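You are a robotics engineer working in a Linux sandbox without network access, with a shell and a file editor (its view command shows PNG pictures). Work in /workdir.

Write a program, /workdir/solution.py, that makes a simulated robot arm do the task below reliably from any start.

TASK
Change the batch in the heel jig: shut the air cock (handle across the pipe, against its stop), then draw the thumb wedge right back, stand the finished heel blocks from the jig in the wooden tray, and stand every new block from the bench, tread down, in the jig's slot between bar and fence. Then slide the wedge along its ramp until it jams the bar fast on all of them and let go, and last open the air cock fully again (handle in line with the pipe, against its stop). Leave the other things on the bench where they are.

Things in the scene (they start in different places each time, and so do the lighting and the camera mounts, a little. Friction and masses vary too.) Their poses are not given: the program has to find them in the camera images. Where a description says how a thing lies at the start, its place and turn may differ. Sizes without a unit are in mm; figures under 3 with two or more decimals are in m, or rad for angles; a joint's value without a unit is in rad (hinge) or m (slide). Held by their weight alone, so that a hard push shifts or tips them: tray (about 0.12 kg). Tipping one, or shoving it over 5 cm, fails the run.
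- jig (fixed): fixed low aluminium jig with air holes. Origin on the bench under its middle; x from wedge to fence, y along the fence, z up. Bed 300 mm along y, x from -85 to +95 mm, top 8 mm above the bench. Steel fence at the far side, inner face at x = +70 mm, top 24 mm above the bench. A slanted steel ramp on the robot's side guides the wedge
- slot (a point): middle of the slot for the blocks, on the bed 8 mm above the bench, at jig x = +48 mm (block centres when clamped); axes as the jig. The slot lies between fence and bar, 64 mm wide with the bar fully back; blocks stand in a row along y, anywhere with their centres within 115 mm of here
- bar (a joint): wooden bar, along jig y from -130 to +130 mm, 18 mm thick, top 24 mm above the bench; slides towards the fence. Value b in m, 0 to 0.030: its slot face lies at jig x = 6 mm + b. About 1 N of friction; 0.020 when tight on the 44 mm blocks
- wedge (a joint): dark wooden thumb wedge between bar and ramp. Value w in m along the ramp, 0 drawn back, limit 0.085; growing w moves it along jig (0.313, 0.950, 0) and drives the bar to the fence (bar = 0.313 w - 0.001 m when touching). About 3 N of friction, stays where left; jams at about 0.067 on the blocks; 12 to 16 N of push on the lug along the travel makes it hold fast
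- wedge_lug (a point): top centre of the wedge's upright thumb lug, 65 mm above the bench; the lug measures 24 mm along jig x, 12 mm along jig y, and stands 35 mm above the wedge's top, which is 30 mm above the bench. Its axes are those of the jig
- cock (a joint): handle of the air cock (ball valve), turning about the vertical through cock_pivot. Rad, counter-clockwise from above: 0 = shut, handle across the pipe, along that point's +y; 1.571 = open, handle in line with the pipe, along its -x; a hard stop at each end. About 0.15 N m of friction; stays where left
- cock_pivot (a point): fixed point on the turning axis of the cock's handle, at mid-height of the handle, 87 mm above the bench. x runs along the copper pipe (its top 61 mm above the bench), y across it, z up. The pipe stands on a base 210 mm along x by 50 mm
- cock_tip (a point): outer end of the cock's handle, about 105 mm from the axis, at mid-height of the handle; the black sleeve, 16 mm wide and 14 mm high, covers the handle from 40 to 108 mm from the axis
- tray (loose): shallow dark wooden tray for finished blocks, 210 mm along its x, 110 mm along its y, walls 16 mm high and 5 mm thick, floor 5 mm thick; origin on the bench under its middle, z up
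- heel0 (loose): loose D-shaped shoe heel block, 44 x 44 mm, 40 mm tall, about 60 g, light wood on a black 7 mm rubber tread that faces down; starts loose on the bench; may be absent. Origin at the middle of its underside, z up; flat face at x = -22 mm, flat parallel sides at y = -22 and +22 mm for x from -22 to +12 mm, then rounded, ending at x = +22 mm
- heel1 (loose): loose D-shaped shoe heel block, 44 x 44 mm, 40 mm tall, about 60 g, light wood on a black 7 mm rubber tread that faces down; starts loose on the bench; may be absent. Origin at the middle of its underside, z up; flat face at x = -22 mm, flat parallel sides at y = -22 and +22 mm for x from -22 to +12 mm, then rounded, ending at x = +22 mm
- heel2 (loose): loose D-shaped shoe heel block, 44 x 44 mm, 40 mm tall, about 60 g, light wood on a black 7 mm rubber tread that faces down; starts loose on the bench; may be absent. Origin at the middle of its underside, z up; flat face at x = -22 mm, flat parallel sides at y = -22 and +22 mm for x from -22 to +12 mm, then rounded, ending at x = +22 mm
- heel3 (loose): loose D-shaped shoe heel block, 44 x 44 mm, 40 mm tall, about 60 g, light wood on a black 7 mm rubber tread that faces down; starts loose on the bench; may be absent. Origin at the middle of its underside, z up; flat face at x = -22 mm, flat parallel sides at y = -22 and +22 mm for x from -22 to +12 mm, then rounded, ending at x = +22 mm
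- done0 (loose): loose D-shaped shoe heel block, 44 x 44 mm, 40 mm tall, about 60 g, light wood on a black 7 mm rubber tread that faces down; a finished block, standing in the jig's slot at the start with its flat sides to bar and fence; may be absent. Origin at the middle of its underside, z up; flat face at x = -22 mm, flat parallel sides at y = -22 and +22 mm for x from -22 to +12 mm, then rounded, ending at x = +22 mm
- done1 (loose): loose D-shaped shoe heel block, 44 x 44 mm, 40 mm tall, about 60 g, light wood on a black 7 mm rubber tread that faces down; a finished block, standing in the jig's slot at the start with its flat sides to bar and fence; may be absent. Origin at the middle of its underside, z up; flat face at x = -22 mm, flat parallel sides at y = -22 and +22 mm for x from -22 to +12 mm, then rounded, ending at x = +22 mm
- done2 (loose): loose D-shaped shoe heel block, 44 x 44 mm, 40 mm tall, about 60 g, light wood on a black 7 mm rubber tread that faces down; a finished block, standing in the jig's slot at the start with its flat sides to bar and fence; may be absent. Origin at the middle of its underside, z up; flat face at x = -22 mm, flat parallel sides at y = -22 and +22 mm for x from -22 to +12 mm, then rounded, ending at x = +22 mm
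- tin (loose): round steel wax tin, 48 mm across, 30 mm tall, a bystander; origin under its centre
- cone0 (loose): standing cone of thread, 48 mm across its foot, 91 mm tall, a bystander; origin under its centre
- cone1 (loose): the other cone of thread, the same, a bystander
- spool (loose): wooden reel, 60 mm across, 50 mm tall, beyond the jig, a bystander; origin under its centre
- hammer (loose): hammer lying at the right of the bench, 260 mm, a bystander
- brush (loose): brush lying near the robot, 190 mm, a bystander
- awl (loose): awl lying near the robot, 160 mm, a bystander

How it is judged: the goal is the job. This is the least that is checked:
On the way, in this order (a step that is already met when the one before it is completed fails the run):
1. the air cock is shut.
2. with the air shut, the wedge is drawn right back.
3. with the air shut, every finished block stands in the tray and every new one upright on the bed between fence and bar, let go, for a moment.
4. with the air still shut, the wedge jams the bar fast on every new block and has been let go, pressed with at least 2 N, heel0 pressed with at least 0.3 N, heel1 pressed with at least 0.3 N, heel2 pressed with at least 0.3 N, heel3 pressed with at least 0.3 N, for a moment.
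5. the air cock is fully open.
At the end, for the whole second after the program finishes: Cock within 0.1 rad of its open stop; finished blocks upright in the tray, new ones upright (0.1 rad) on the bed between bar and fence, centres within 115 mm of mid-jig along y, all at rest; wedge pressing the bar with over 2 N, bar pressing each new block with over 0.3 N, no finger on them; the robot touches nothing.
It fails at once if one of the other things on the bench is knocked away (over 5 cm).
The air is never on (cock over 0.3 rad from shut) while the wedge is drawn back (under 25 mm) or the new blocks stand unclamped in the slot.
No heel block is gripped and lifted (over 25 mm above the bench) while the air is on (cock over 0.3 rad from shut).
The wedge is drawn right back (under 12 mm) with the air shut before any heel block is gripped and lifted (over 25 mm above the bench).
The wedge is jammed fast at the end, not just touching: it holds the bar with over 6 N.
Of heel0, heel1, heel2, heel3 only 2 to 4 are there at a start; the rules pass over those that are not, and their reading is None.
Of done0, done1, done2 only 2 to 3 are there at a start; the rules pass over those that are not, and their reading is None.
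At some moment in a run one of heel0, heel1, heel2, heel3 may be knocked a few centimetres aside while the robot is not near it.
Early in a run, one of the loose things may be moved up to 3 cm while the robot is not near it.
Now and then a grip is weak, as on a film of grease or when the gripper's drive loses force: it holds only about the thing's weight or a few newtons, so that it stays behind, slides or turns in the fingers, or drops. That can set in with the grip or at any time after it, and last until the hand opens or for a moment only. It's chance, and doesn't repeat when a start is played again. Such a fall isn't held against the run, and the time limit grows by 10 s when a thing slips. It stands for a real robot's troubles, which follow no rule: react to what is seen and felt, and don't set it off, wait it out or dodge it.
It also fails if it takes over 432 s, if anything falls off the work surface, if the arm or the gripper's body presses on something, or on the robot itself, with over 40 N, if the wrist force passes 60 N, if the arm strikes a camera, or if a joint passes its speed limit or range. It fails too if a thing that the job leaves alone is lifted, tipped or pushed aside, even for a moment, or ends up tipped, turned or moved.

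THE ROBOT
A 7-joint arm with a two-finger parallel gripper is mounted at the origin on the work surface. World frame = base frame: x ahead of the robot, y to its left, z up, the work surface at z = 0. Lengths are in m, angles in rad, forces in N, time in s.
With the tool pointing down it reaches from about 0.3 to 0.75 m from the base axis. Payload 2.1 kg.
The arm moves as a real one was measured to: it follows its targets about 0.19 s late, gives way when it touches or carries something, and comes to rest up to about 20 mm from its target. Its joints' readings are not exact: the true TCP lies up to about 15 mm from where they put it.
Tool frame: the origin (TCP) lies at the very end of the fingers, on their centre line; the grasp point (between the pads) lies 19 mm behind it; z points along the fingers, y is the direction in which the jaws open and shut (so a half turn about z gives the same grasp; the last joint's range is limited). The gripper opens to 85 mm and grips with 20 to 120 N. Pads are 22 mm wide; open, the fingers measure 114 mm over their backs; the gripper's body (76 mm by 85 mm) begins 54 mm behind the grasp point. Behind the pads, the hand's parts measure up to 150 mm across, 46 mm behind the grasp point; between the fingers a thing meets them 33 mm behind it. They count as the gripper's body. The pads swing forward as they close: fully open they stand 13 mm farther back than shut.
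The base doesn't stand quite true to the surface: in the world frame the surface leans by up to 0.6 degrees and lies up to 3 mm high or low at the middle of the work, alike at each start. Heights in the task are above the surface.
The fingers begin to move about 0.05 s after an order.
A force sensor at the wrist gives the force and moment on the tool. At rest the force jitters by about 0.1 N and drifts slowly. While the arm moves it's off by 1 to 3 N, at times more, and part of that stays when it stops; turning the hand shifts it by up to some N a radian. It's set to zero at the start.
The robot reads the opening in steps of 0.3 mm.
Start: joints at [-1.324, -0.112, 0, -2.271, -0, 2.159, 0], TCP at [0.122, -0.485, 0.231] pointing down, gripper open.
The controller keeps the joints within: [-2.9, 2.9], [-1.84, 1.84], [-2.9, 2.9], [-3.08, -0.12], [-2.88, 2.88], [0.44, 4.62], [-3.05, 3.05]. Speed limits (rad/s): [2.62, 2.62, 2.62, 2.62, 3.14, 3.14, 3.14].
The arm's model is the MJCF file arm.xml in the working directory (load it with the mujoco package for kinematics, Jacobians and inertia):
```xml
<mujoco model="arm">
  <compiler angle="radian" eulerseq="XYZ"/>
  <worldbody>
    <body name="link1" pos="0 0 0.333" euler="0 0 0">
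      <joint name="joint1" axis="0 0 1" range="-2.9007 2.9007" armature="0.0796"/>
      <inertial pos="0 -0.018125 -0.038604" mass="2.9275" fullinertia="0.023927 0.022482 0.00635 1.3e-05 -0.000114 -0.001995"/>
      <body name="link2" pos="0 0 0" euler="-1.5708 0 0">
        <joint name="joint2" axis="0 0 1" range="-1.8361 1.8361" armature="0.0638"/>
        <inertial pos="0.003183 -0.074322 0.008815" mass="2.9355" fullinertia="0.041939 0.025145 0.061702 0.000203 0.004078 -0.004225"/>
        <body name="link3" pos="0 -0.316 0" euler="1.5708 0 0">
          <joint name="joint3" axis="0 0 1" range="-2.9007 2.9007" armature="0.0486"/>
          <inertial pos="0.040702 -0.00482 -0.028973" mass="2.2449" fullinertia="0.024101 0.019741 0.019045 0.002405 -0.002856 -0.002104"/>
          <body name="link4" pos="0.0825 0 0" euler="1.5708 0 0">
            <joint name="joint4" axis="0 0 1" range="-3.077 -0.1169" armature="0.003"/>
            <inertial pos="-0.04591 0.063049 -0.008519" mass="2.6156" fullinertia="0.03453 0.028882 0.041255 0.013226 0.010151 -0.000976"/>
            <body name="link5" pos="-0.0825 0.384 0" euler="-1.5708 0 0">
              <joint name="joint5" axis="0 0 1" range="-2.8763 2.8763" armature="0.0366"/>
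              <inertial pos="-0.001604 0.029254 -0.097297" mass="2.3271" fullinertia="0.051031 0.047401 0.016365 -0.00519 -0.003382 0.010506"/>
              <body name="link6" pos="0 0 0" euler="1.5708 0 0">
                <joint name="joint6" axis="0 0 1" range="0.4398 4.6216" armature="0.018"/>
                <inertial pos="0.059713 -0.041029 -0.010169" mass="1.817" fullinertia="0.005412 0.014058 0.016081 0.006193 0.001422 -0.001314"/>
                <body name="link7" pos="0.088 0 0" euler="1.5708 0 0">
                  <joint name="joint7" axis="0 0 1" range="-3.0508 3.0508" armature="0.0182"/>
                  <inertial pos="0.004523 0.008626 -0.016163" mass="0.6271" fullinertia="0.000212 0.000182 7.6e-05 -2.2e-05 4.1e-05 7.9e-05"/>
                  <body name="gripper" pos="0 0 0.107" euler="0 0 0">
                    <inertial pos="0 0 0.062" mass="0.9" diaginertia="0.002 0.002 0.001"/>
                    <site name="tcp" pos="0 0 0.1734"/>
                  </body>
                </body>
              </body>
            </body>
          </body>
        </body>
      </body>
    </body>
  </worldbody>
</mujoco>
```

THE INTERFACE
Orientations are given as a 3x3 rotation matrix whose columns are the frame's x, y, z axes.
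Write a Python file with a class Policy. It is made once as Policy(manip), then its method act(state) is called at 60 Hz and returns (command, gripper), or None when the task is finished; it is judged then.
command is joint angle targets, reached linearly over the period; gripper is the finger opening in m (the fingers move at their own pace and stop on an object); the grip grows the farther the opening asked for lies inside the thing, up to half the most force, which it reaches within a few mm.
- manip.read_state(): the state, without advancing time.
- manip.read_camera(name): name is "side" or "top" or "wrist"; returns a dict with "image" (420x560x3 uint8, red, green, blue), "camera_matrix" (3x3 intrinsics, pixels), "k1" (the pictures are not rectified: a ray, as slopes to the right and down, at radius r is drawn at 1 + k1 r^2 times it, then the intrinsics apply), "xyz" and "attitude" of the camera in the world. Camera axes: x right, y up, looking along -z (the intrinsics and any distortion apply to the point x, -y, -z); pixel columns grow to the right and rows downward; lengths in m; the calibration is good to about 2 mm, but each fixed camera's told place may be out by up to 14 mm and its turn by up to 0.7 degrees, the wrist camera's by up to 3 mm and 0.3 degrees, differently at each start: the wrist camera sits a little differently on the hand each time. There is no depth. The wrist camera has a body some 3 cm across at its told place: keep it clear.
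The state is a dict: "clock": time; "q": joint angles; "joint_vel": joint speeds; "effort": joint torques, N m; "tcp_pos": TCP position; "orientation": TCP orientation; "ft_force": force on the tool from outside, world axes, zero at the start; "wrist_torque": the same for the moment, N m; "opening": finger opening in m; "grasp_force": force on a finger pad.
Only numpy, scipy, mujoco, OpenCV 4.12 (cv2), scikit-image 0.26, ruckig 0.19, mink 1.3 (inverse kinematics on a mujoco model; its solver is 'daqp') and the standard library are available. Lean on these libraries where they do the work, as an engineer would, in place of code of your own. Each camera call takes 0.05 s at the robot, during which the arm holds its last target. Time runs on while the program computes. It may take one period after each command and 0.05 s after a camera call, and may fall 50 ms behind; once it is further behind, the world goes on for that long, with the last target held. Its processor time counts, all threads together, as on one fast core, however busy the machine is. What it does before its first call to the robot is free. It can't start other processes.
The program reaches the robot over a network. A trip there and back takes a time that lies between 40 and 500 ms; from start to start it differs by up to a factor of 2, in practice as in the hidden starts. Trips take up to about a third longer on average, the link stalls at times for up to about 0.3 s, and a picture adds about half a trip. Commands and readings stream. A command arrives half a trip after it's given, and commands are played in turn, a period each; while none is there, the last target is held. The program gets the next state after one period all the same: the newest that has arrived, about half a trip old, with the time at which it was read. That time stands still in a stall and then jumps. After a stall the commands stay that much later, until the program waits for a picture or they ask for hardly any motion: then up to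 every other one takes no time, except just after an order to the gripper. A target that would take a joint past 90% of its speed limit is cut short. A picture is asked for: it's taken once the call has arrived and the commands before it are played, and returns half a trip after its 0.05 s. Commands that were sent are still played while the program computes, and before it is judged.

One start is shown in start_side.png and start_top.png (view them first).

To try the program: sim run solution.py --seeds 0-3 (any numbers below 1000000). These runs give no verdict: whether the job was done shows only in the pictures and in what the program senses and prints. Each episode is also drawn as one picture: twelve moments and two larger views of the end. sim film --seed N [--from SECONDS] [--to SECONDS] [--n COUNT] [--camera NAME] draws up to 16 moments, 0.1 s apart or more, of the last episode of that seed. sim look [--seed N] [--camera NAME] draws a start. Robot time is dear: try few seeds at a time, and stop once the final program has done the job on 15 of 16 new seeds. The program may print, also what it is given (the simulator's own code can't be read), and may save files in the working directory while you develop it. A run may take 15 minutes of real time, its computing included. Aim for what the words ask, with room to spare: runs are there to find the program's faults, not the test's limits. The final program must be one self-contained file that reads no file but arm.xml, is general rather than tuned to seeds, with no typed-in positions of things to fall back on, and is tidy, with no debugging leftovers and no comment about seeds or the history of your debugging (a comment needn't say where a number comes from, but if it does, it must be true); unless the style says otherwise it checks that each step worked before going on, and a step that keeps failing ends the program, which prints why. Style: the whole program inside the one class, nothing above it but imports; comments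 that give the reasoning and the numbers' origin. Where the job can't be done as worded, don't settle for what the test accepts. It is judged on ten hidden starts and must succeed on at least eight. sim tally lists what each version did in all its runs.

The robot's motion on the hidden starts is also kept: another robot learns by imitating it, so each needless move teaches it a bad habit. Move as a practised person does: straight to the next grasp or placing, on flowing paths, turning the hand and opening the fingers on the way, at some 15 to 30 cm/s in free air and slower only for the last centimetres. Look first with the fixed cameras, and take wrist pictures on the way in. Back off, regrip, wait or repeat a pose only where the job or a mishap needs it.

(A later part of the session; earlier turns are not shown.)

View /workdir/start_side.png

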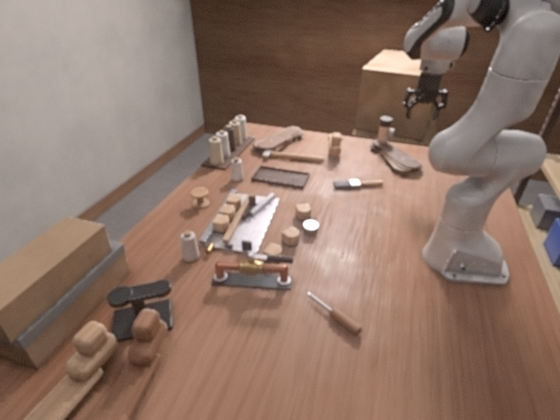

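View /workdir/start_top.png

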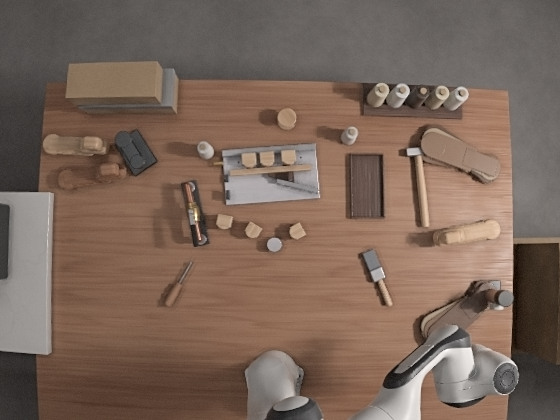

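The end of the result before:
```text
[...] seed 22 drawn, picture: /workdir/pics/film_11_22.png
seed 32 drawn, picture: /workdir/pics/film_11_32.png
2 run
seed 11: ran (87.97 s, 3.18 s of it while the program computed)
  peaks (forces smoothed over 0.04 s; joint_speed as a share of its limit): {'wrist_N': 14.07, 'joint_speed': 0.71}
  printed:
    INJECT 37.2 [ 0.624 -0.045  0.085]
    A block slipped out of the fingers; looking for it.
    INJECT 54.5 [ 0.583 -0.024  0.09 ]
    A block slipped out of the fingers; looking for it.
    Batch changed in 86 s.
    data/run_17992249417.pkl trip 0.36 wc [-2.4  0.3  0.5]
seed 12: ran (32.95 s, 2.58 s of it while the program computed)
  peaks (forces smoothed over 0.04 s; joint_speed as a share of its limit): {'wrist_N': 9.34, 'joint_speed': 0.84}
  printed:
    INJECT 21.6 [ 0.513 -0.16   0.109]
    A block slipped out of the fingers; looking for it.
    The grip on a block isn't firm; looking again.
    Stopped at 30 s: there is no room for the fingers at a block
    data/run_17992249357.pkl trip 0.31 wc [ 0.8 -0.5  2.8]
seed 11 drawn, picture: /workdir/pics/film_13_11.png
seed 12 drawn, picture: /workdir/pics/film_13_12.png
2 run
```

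```bash
cd /workdir && python dev/show.py 249357 ef | tail -60 | cut -c1-200; python dev/show.py 249357 p 4 5 6 7; sim film --seed 12 --from 20 --to 32 --n 16
```

View /workdir/m0.png

```text
1.32 1 fit 0 2 0.54 [121.4, -483.8, 231.7] -1.324 -1.0 []
5.74 2 fit 1 6 0.68 [445.7, 390.7, -1.3] -0.026 1.0 [1.51]
7.74 2 GRIP 0.016 True 0.0151 59.4 ([-0.2, -0.1, 0.5], [-0.002, 0.002, 0.003]) [1.1, 1.5, -4.1]
9.62 2 PRESS 6 8.4 ([-5.1, -4.8, 1.8], [0.01, -0.008, -0.008]) [8.5, 3.2, -2.0]
13.08 3 fit 2 6 0.64 [562.1, 14.3, 1.8] -0.12 1.0 [0.0191, 0.0559]
14.83 3 GRIP 0.024 True 0.0226 58.8 ([-1.4, 1.0, 0.8], [-0.001, 0.001, -0.002]) [3.1, 0.5, 0.0]
16.61 3 PRESS 8 9.3 ([-0.3, 3.5, 0.5], [-0.0, 0.002, 0.0]) [-3.4, -8.7, -0.1]
16.98 3 WEDGE [9.3162, 0.0031]
16.98 3 plan 0.07 6.6 [0.599, -0.065, 0.03, -1.691, 0.0, 0.0] 0.064 True [0.387, -0.345, 0.027, -1.558, -0.0, 0.0]
16.98 3 transfer 2 False
18.55 4 fit 2 6 0.7 [561.9, 14.5, 2.1] -0.117 1.0 [0.0179, 0.0]
18.55 4 fit 0 2 0.52 [599.3, -64.7, 30.8] 3.006 1.0 []
18.55 4 fit 0 2 0.58 [599.9, -66.7, 30.2] -1.683 1.0 []
18.55 4 fit 0 2 0.48 [599.5, -65.4, 30.3] 1.426 1.0 []
18.55 4 fit 0 2 0.49 [600.0, -66.7, 30.3] -0.11 1.0 []
18.55 4 fit 0 2 0.72 [599.7, -66.4, 30.8] 3.018 1.0 []
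18.55 4 fit 0 2 0.59 [599.9, -66.7, 30.3] -1.681 1.0 []
18.55 4 fit 0 2 0.43 [599.6, -65.3, 30.3] 1.434 1.0 []
18.55 4 fit 0 2 0.41 [602.1, -65.8, 30.4] 0.004 1.0 []
18.55 4 plan 0.07 7.3 [0.6, -0.066, 0.031, -1.695, 0.0, 0.0] 0.064 True [0.387, -0.345, 0.027, -1.558, -0.0, 0.0]
20.27 4 GRIP 0.044 True 0.0425 61.2 ([0.1, 1.2, 1.5], [-0.0, 0.003, 0.001]) [3.9, -0.6, -0.3]
21.59 4 INJECT
22.02 4 transfer 2 True
23.56 5 fit 2 6 0.76 [561.3, 15.3, 3.1] -0.116 1.0 [-0.0002, 0.0]
23.56 5 fit 0 2 0.36 [510.6, -202.4, 23.1] 0.417 0.997 []
23.56 5 fit 0 2 0.46 [506.1, -201.1, 21.5] 2.126 0.998 []
23.56 5 fit 0 2 0.47 [510.6, -204.3, 25.4] -0.961 0.993 []
23.56 5 fit 0 2 0.39 [507.1, -201.8, 24.1] 1.222 0.997 []
23.56 5 fit 0 2 0.25 [504.0, -197.5, 23.1] 0.969 0.024 []
23.56 5 fit 0 2 0.36 [502.8, -198.3, 28.4] 2.085 0.044 []
23.56 5 fit 0 2 0.31 [504.3, -190.9, 21.7] 0.386 0.001 []
23.56 5 fit 0 2 0.31 [514.9, -204.4, 27.5] 1.426 -0.012 []
23.56 5 fit 0 2 0.27 [506.5, -193.9, 25.8] 1.616 0.084 []
23.56 5 plan 0.77 6.5 [0.512, -0.204, 0.027, -2.531, 0.0, -0.036] 0.064 True [0.388, -0.345, 0.028, -3.128, 0.114, 0.0]
26.43 5 GRIP 0.044 False 0.039 61.5 ([-0.8, 0.1, 0.6], [-0.002, -0.004, 0.002]) [1.2, -0.2, -3.3]
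26.52 5 transfer 2 True
27.93 6 fit 0 2 0.55 [506.3, -198.4, 20.8] 2.154 0.994 []
27.93 6 fit 0 2 0.39 [508.0, -203.5, 23.5] -1.236 0.997 []
27.93 6 fit 0 2 0.4 [508.6, -201.8, 22.7] 0.846 0.997 []
27.93 6 fit 0 2 0.26 [507.9, -203.7, 21.6] -2.276 1.0 []
27.93 6 fit 0 2 0.66 [507.2, -199.1, 27.4] 0.579 -0.001 []
27.93 6 fit 0 2 0.86 [510.2, -206.9, 27.7] 2.372 -0.054 []
27.93 6 fit 0 2 0.81 [508.5, -198.7, 25.2] 0.607 0.02 []
27.93 6 fit 0 2 0.71 [510.6, -206.7, 27.0] -2.523 -0.056 []
27.93 6 fit 0 2 0.57 [518.0, -210.0, 34.0] -1.37 -0.379 []
27.93 6 fit 0 2 0.76 [456.4, -213.5, 22.1] 3.076 1.0 []
27.93 6 fit 0 2 0.45 [461.8, -215.3, 21.7] -1.698 1.0 []
27.93 6 fit 0 2 0.46 [459.9, -212.9, 22.2] 1.432 1.0 []
27.93 6 fit 0 2 0.62 [465.3, -214.3, 21.4] -0.039 1.0 []
27.93 6 plan 17.89 -4.1 [0.506, -0.201, 0.021, -0.968, -0.8, 0.015] 0.064 True [0.387, -0.339, 0.035, -1.558, 0.825, 0.0]
30.75 7 fit 0 2 0.33 [504.7, -197.2, 22.7] -0.924 1.0 []
30.75 7 fit 0 2 0.36 [506.6, -199.5, 21.9] 0.594 0.998 []
30.75 7 fit 0 2 0.33 [506.2, -198.5, 22.9] -2.368 0.996 []
30.75 7 fit 0 2 0.44 [505.9, -199.3, 20.2] 2.198 0.998 []
30.75 7 fit 0 2 0.26 [504.8, -216.9, 22.6] 2.187 -0.052 []
30.75 7 fit 0 2 0.25 [490.6, -204.1, 30.0] -2.112 -0.439 []
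30.75 7 fit 0 2 0.49 [504.9, -210.0, 25.3] 2.405 0.017 []
30.75 7 plan 17.1 -4.1 [0.506, -0.201, 0.021, -0.968, -0.8, 0.015] 0.064 True [0.387, -0.339, 0.035, -1.558, 0.825, 0.0]
picture: /workdir/pics/part_6_12.png
```

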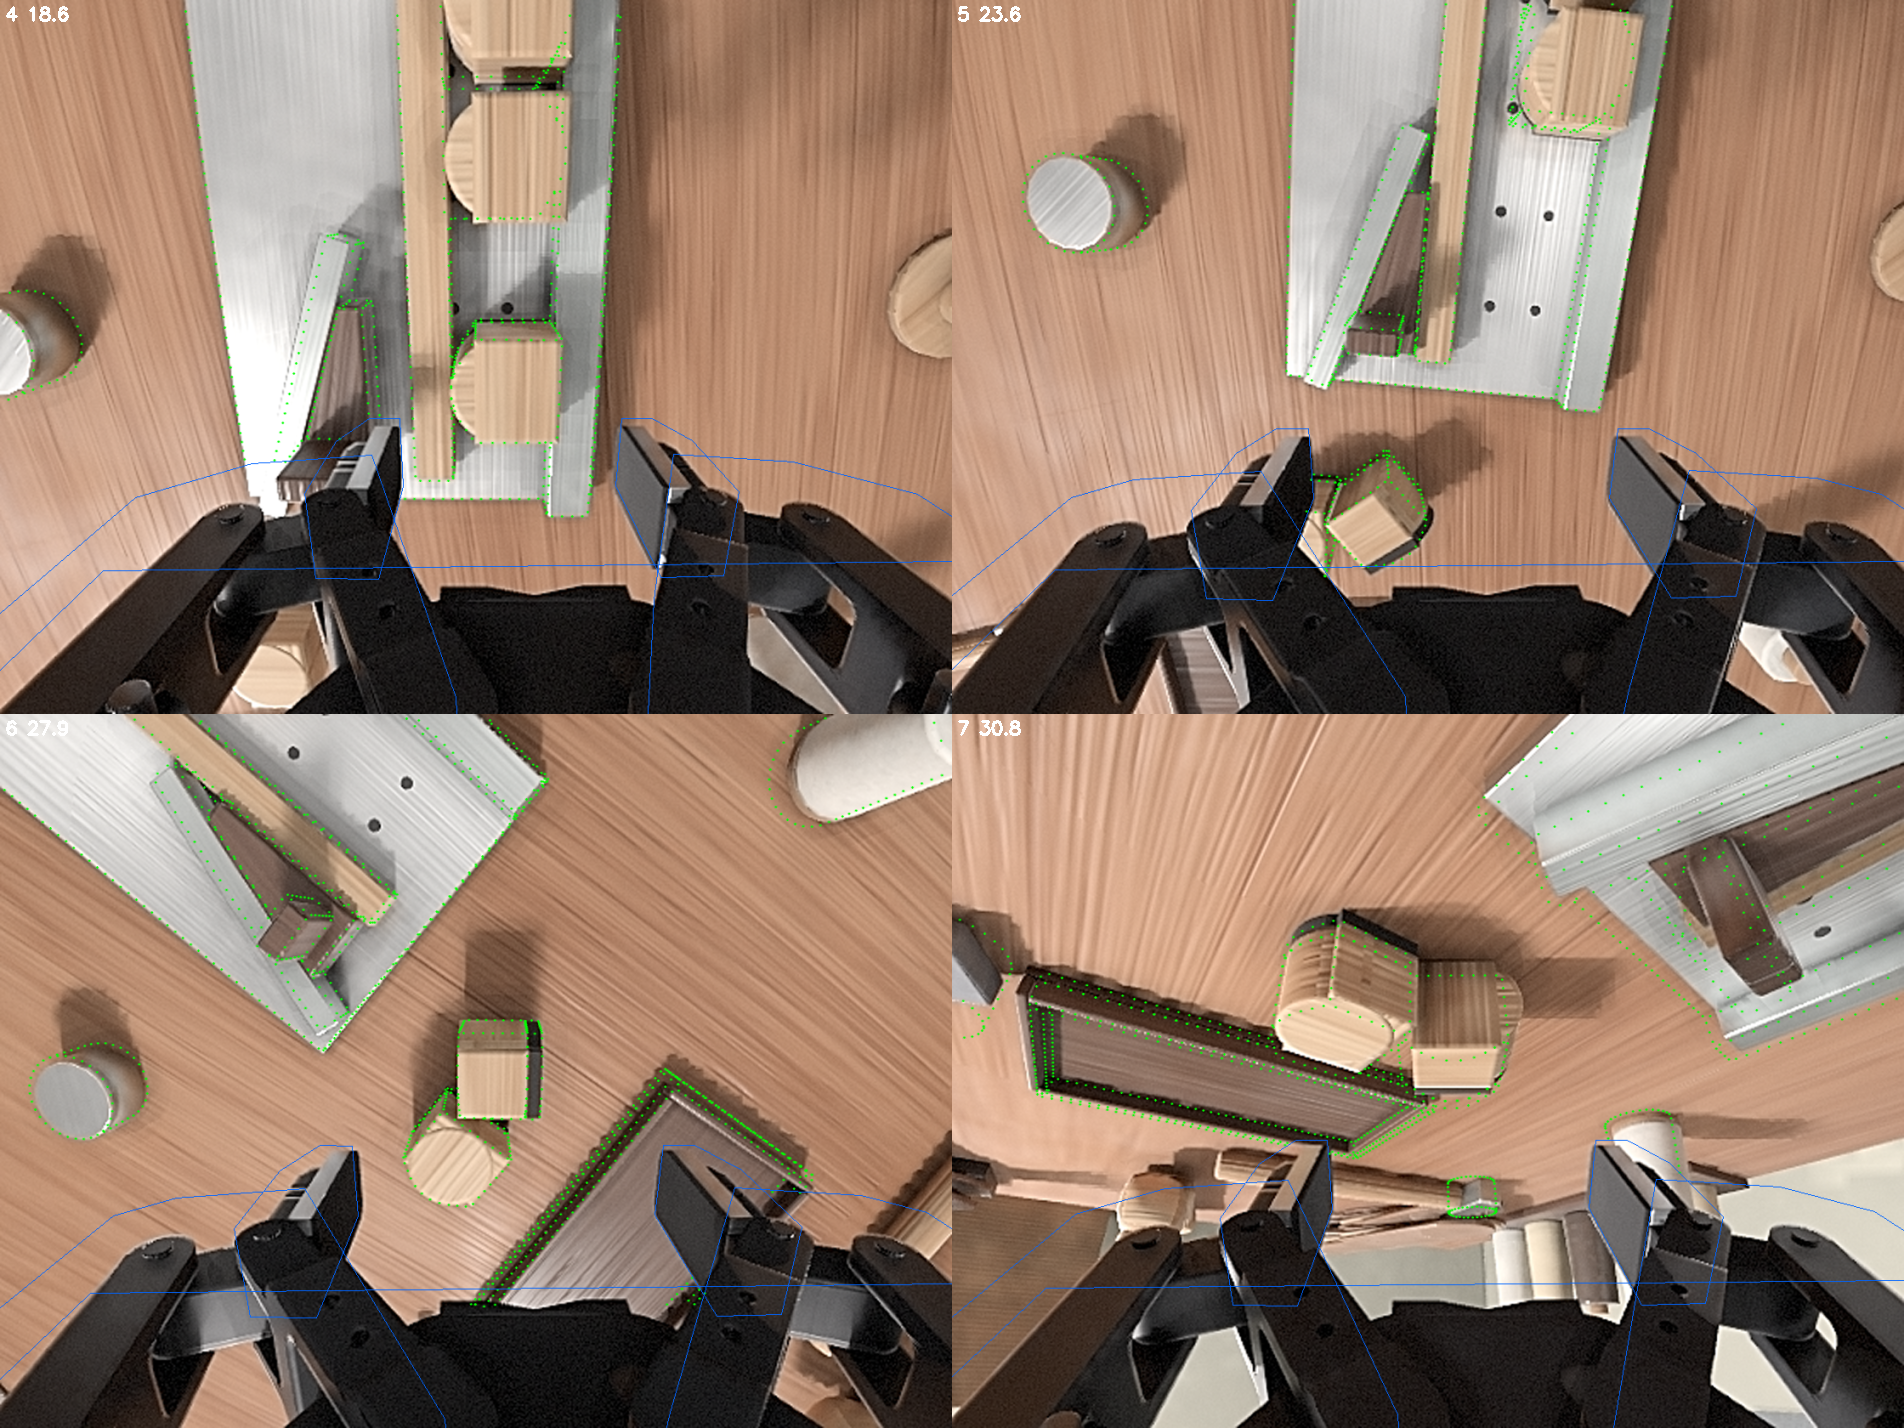

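```bash
cd /workdir && python dev/show.py 247740 e | cut -c1-170 | head -32; python dev/show.py 249417 e | cut -c1-170; python dev/show.py 249417 p; cp m0.png m2.png; python dev/show.py 247740 t 14 70
```

View /workdir/m2.png

View /workdir/m1.png

```text
5.56 2 GRIP 0.016 True 0.0148 59.4 ([-0.6, 0.5, 0.5], [0.001, 0.001, -0.0]) [1.5, -2.6, -7.7]
7.8 2 PRESS 6 8.6 ([-2.4, -0.4, 1.3], [0.001, 0.0, 0.003]) [8.6, -0.9, -0.5]
12.03 3 GRIP 0.024 True 0.0226 59.1 ([-0.8, 0.0, 0.3], [-0.002, 0.002, -0.001]) [3.2, -0.7, -3.2]
13.64 3 PRESS 8 7.2 ([-1.5, -0.3, 0.2], [-0.003, 0.001, -0.001]) [-0.3, -7.3, -0.3]
14.12 3 WEDGE [7.176, -0.0007]
14.12 3 plan 0.13 6.2 [0.696, -0.179, 0.031, -1.511, 0.0, 0.0] 0.064 True [0.438, 0.256, 0.028, -1.771, -0.0, 0.0]
15.72 4 plan 0.13 6.8 [0.698, -0.184, 0.032, -1.506, 0.0, 0.0] 0.064 True [0.438, 0.256, 0.028, -1.771, -0.0, 0.0]
17.45 4 GRIP 0.044 True 0.0425 61.8 ([-0.5, -0.2, 0.8], [-0.001, 0.002, -0.002]) [4.3, -1.5, -1.6]
22.76 5 PRESS 2.5 5.2 ([-1.8, -2.1, -0.5], [-0.002, -0.003, -0.005]) [2.6, 1.8, -5.2]
23.13 5 plan 0.28 6.8 [0.688, -0.04, 0.031, -1.511, 0.0, 0.0] 0.064 True [0.512, 0.252, 0.028, -1.796, 0.0, 0.0]
25.72 6 plan 0.15 7.4 [0.692, -0.041, 0.032, -1.502, 0.0, -0.0] 0.064 True [0.512, 0.252, 0.028, -1.796, -0.0, 0.0]
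27.44 6 GRIP 0.044 True 0.0425 62.2 ([-0.7, 0.7, 0.8], [-0.002, 0.003, -0.002]) [5.0, -0.8, -2.5]
30.46 6 PRESS 2.5 3.6 ([-2.1, -0.6, 1.6], [-0.004, -0.0, -0.006]) [0.9, 0.5, -3.6]
30.8 6 plan 0.28 6.1 [0.696, -0.13, 0.032, -1.511, 0.0, 0.0] 0.064 True [0.578, 0.237, 0.029, -1.796, 0.0, 0.0]
33.53 7 plan 0.17 7.3 [0.696, -0.13, 0.032, -1.485, -0.0, -0.0] 0.064 True [0.578, 0.237, 0.029, -1.796, -0.0, 0.0]
35.28 7 GRIP 0.044 True 0.0425 61.9 ([-0.9, 0.0, 0.6], [-0.002, 0.002, -0.003]) [1.4, 0.4, -0.6]
37.66 8 plan 0.19 6.7 [0.696, -0.131, 0.031, -1.516, 0.0, 0.022] 0.064 True [0.578, 0.237, 0.03, -1.796, -0.019, 0.0]
39.78 8 GRIP 0.044 True 0.0425 61.3 ([-0.6, -0.6, 0.6], [0.002, -0.003, -0.002]) [2.8, -0.4, -0.3]
43.0 8 PRESS 2.5 3.9 ([-1.9, 0.1, -0.2], [-0.002, 0.003, -0.008]) [2.2, 0.8, -3.9]
44.73 9 plan 0.14 12.6 [0.481, -0.009, 0.023, -1.701, 0.0, 0.0] 0.064 True [0.683, -0.065, 0.03, -1.509, -0.0, 0.0]
46.91 10 plan 0.1 12.6 [0.484, -0.003, 0.022, -1.706, 0.0, 0.0] 0.064 True [0.683, -0.065, 0.03, -1.509, 0.0, 0.0]
48.63 10 GRIP 0.044 True 0.0428 61.5 ([-0.2, -0.7, 2.1], [0.001, -0.001, 0.002]) [-0.1, -0.2, -0.8]
51.1 10 PRESS 2.5 3.2 ([0.5, 0.2, 3.8], [0.002, -0.002, -0.001]) [1.3, -0.9, -3.2]
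51.47 10 plan 0.71 12.6 [0.453, -0.208, 0.023, -2.221, 0.0, 0.0] 0.064 True [0.686, -0.122, 0.031, -1.509, -0.0, 0.0]
53.77 11 plan 0.42 12.6 [0.453, -0.204, 0.021, -2.282, 0.0, 0.0] 0.064 True [0.686, -0.122, 0.031, -1.509, 0.0, 0.0]
55.49 11 GRIP 0.044 True 0.0428 62.7 ([-0.0, -0.5, 2.2], [0.0, -0.0, 0.002]) [-0.1, 0.1, -0.3]
59.19 12 PRESS 2.5 3.4 ([-0.8, -0.7, 0.3], [0.001, -0.002, -0.003]) [1.2, -0.7, -3.4]
59.62 12 plan 4.61 11.0 [0.536, -0.335, 0.026, -2.514, -0.3, 0.0] 0.064 True [0.689, -0.181, 0.035, -1.507, -0.3, 0.0]
61.94 13 plan 4.1 11.0 [0.523, -0.322, 0.023, -2.4, -0.3, 0.0] 0.064 True [0.689, -0.181, 0.035, -1.507, -0.3, 0.0]
64.1 13 GRIP 0.044 True 0.0425 60.5 ([0.6, 1.7, 1.0], [-0.003, 0.006, -0.002]) [-1.4, -0.2, -0.6]
68.22 14 PRESS 2.5 2.7 ([-1.4, 1.0, -1.7], [-0.003, 0.005, -0.003]) [0.6, -0.6, -2.7]
72.63 15 GRIP 0.024 True 0.0223 60.3 ([-1.9, -1.3, 0.4], [-0.0, -0.004, -0.005]) [1.6, 0.3, -3.5]
5.5 2 GRIP 0.016 True 0.0148 59.1 ([-0.9, 0.2, 0.7], [0.001, -0.0, -0.0]) [2.1, -0.9, -5.3]
7.65 2 PRESS 6 8.6 ([-3.4, 0.1, 1.7], [0.005, -0.001, 0.001]) [8.3, -2.7, -1.3]
12.01 3 GRIP 0.024 True 0.0226 60.0 ([-2.0, -0.5, 0.5], [-0.001, -0.001, -0.003]) [2.8, -0.1, -3.2]
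13.76 3 PRESS 8 7.3 ([-2.7, -0.9, 0.1], [-0.002, -0.001, -0.003]) [-3.1, -6.7, 0.3]
14.17 3 WEDGE [7.3329, -0.0021]
14.17 3 plan 0.08 6.3 [0.615, -0.142, 0.031, -1.741, 0.0, 0.0] 0.064 True [0.397, 0.269, 0.028, -1.575, 0.0, 0.0]
14.17 3 transfer 0 False
15.89 4 plan 0.08 6.9 [0.614, -0.145, 0.03, -1.722, 0.0, 0.0] 0.064 True [0.397, 0.269, 0.028, -1.575, -0.0, 0.0]
17.69 4 GRIP 0.044 True 0.0425 61.3 ([-1.0, 0.4, 1.3], [-0.001, 0.0, -0.003]) [4.4, -1.0, 1.1]
22.85 5 PRESS 2.5 4.7 ([-2.0, -2.4, -1.3], [-0.001, -0.004, -0.005]) [1.3, 1.4, -4.7]
23.28 5 plan 0.17 6.6 [0.637, -0.008, 0.029, -1.738, 0.0, 0.0] 0.064 True [0.468, 0.273, 0.026, -1.563, 0.0, 0.0]
23.28 5 transfer 1 False
25.83 6 plan 0.09 7.2 [0.64, -0.006, 0.03, -1.741, 0.0, -0.0] 0.064 True [0.468, 0.273, 0.026, -1.563, -0.0, 0.0]
27.65 6 GRIP 0.044 True 0.0425 61.7 ([-1.6, 0.2, 0.9], [-0.0, -0.0, -0.005]) [4.1, 1.0, -2.3]
30.73 6 PRESS 2.5 4.2 ([-1.4, -1.9, 1.4], [-0.002, -0.002, -0.003]) [0.8, 1.2, -4.2]
32.57 7 plan 0.46 12.8 [0.436, 0.155, 0.023, -2.106, 0.0, -0.0] 0.064 True [0.624, -0.045, 0.03, -1.735, -0.0, 0.0]
32.57 7 transfer 2 False
34.02 8 plan 0.19 12.8 [0.437, 0.164, 0.022, -2.074, 0.0, -0.0] 0.064 True [0.624, -0.045, 0.03, -1.735, -0.0, 0.0]
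35.89 8 GRIP 0.044 True 0.0428 63.0 ([0.2, -0.1, 1.7], [0.001, -0.0, -0.001]) [-0.3, -0.7, -1.0]
37.21 8 INJECT
38.2 9 transfer 2 True
39.39 10 plan 19.82 14.9 [0.631, -0.015, 0.028, -0.094, 0.0, -0.069] 0.064 False [0.421, 0.056, 0.019, -0.094, -0.019, 0.0]
41.74 11 plan 19.01 13.7 [0.632, -0.012, 0.03, -0.081, 0.0, 0.026] 0.064 False [0.422, 0.058, 0.019, -0.081, 0.026, 0.0]
43.83 11 GRIP 0.044 True 0.042 62.0 ([1.0, -1.1, 2.0], [-0.0, -0.004, -0.002]) [0.5, 0.6, -0.7]
46.36 11 PRESS 2.5 8.4 ([-1.3, -0.1, 3.2], [-0.003, -0.0, 0.003]) [4.5, 1.2, -8.4]
46.77 11 transfer 2 True
48.29 12 plan 5.46 10.5 [0.428, 0.057, 0.018, -0.045, 0.799, 0.053] 0.064 True [0.623, -0.049, 0.037, -1.738, -0.744, 0.0]
50.54 13 plan 5.45 10.5 [0.428, 0.057, 0.018, -0.045, 0.799, 0.053] 0.064 True [0.623, -0.049, 0.037, -1.738, -0.744, 0.0]
52.62 13 GRIP 0.044 True 0.0417 60.5 ([2.7, -1.6, 0.8], [0.0, -0.013, -0.002]) [-0.1, -0.7, 0.6]
54.45 13 INJECT
55.09 13 transfer 2 True
57.19 14 plan 0.96 8.5 [0.54, 0.015, 0.027, -0.775, 0.0, -0.008] 0.064 True [0.624, -0.042, 0.032, -1.737, -0.032, 0.0]
59.57 14 GRIP 0.044 True 0.0428 60.7 ([1.4, -0.8, 2.3], [0.0, -0.002, 0.005]) [-0.5, -0.1, 0.1]
61.98 14 PRESS 2.5 4.5 ([-1.3, 0.8, -2.3], [-0.004, 0.003, -0.006]) [2.4, 0.2, -4.5]
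62.41 14 plan 0.91 12.7 [0.413, -0.161, 0.023, -0.827, 0.0, 0.0] 0.064 True [0.615, -0.098, 0.032, -1.737, 0.0, 0.0]
62.41 14 transfer 3 False
64.6 15 plan 0.49 12.4 [0.449, -0.148, 0.022, -0.795, 0.0, 0.0] 0.064 True [0.615, -0.098, 0.032, -1.737, 0.0, 0.0]
66.46 15 GRIP 0.044 True 0.0428 63.0 ([0.6, -0.3, 2.3], [0.002, -0.004, 0.002]) [0.0, 0.4, 0.0]
70.17 16 PRESS 2.5 4.2 ([-1.0, -0.2, 1.7], [0.001, -0.001, -0.002]) [1.1, 0.0, -4.2]
74.38 17 GRIP 0.024 True 0.0223 58.9 ([-2.0, 0.8, 1.5], [0.0, -0.001, -0.004]) [2.8, 0.6, 2.3]
76.32 17 PRESS 15 14.0 ([-0.6, 3.2, 2.3], [0.001, -0.0, -0.001]) [8.0, 11.6, -2.2]
76.74 17 WEDGE [14.0053, 0.0696]
82.21 19 GRIP 0.016 True 0.0151 58.7 ([-1.2, 0.5, 0.2], [0.001, -0.001, -0.001]) [2.3, -0.4, 0.6]
84.61 19 PRESS 6 10.0 ([5.3, 3.8, -0.2], [-0.0, -0.005, -0.002]) [-5.3, -8.6, 1.2]
```

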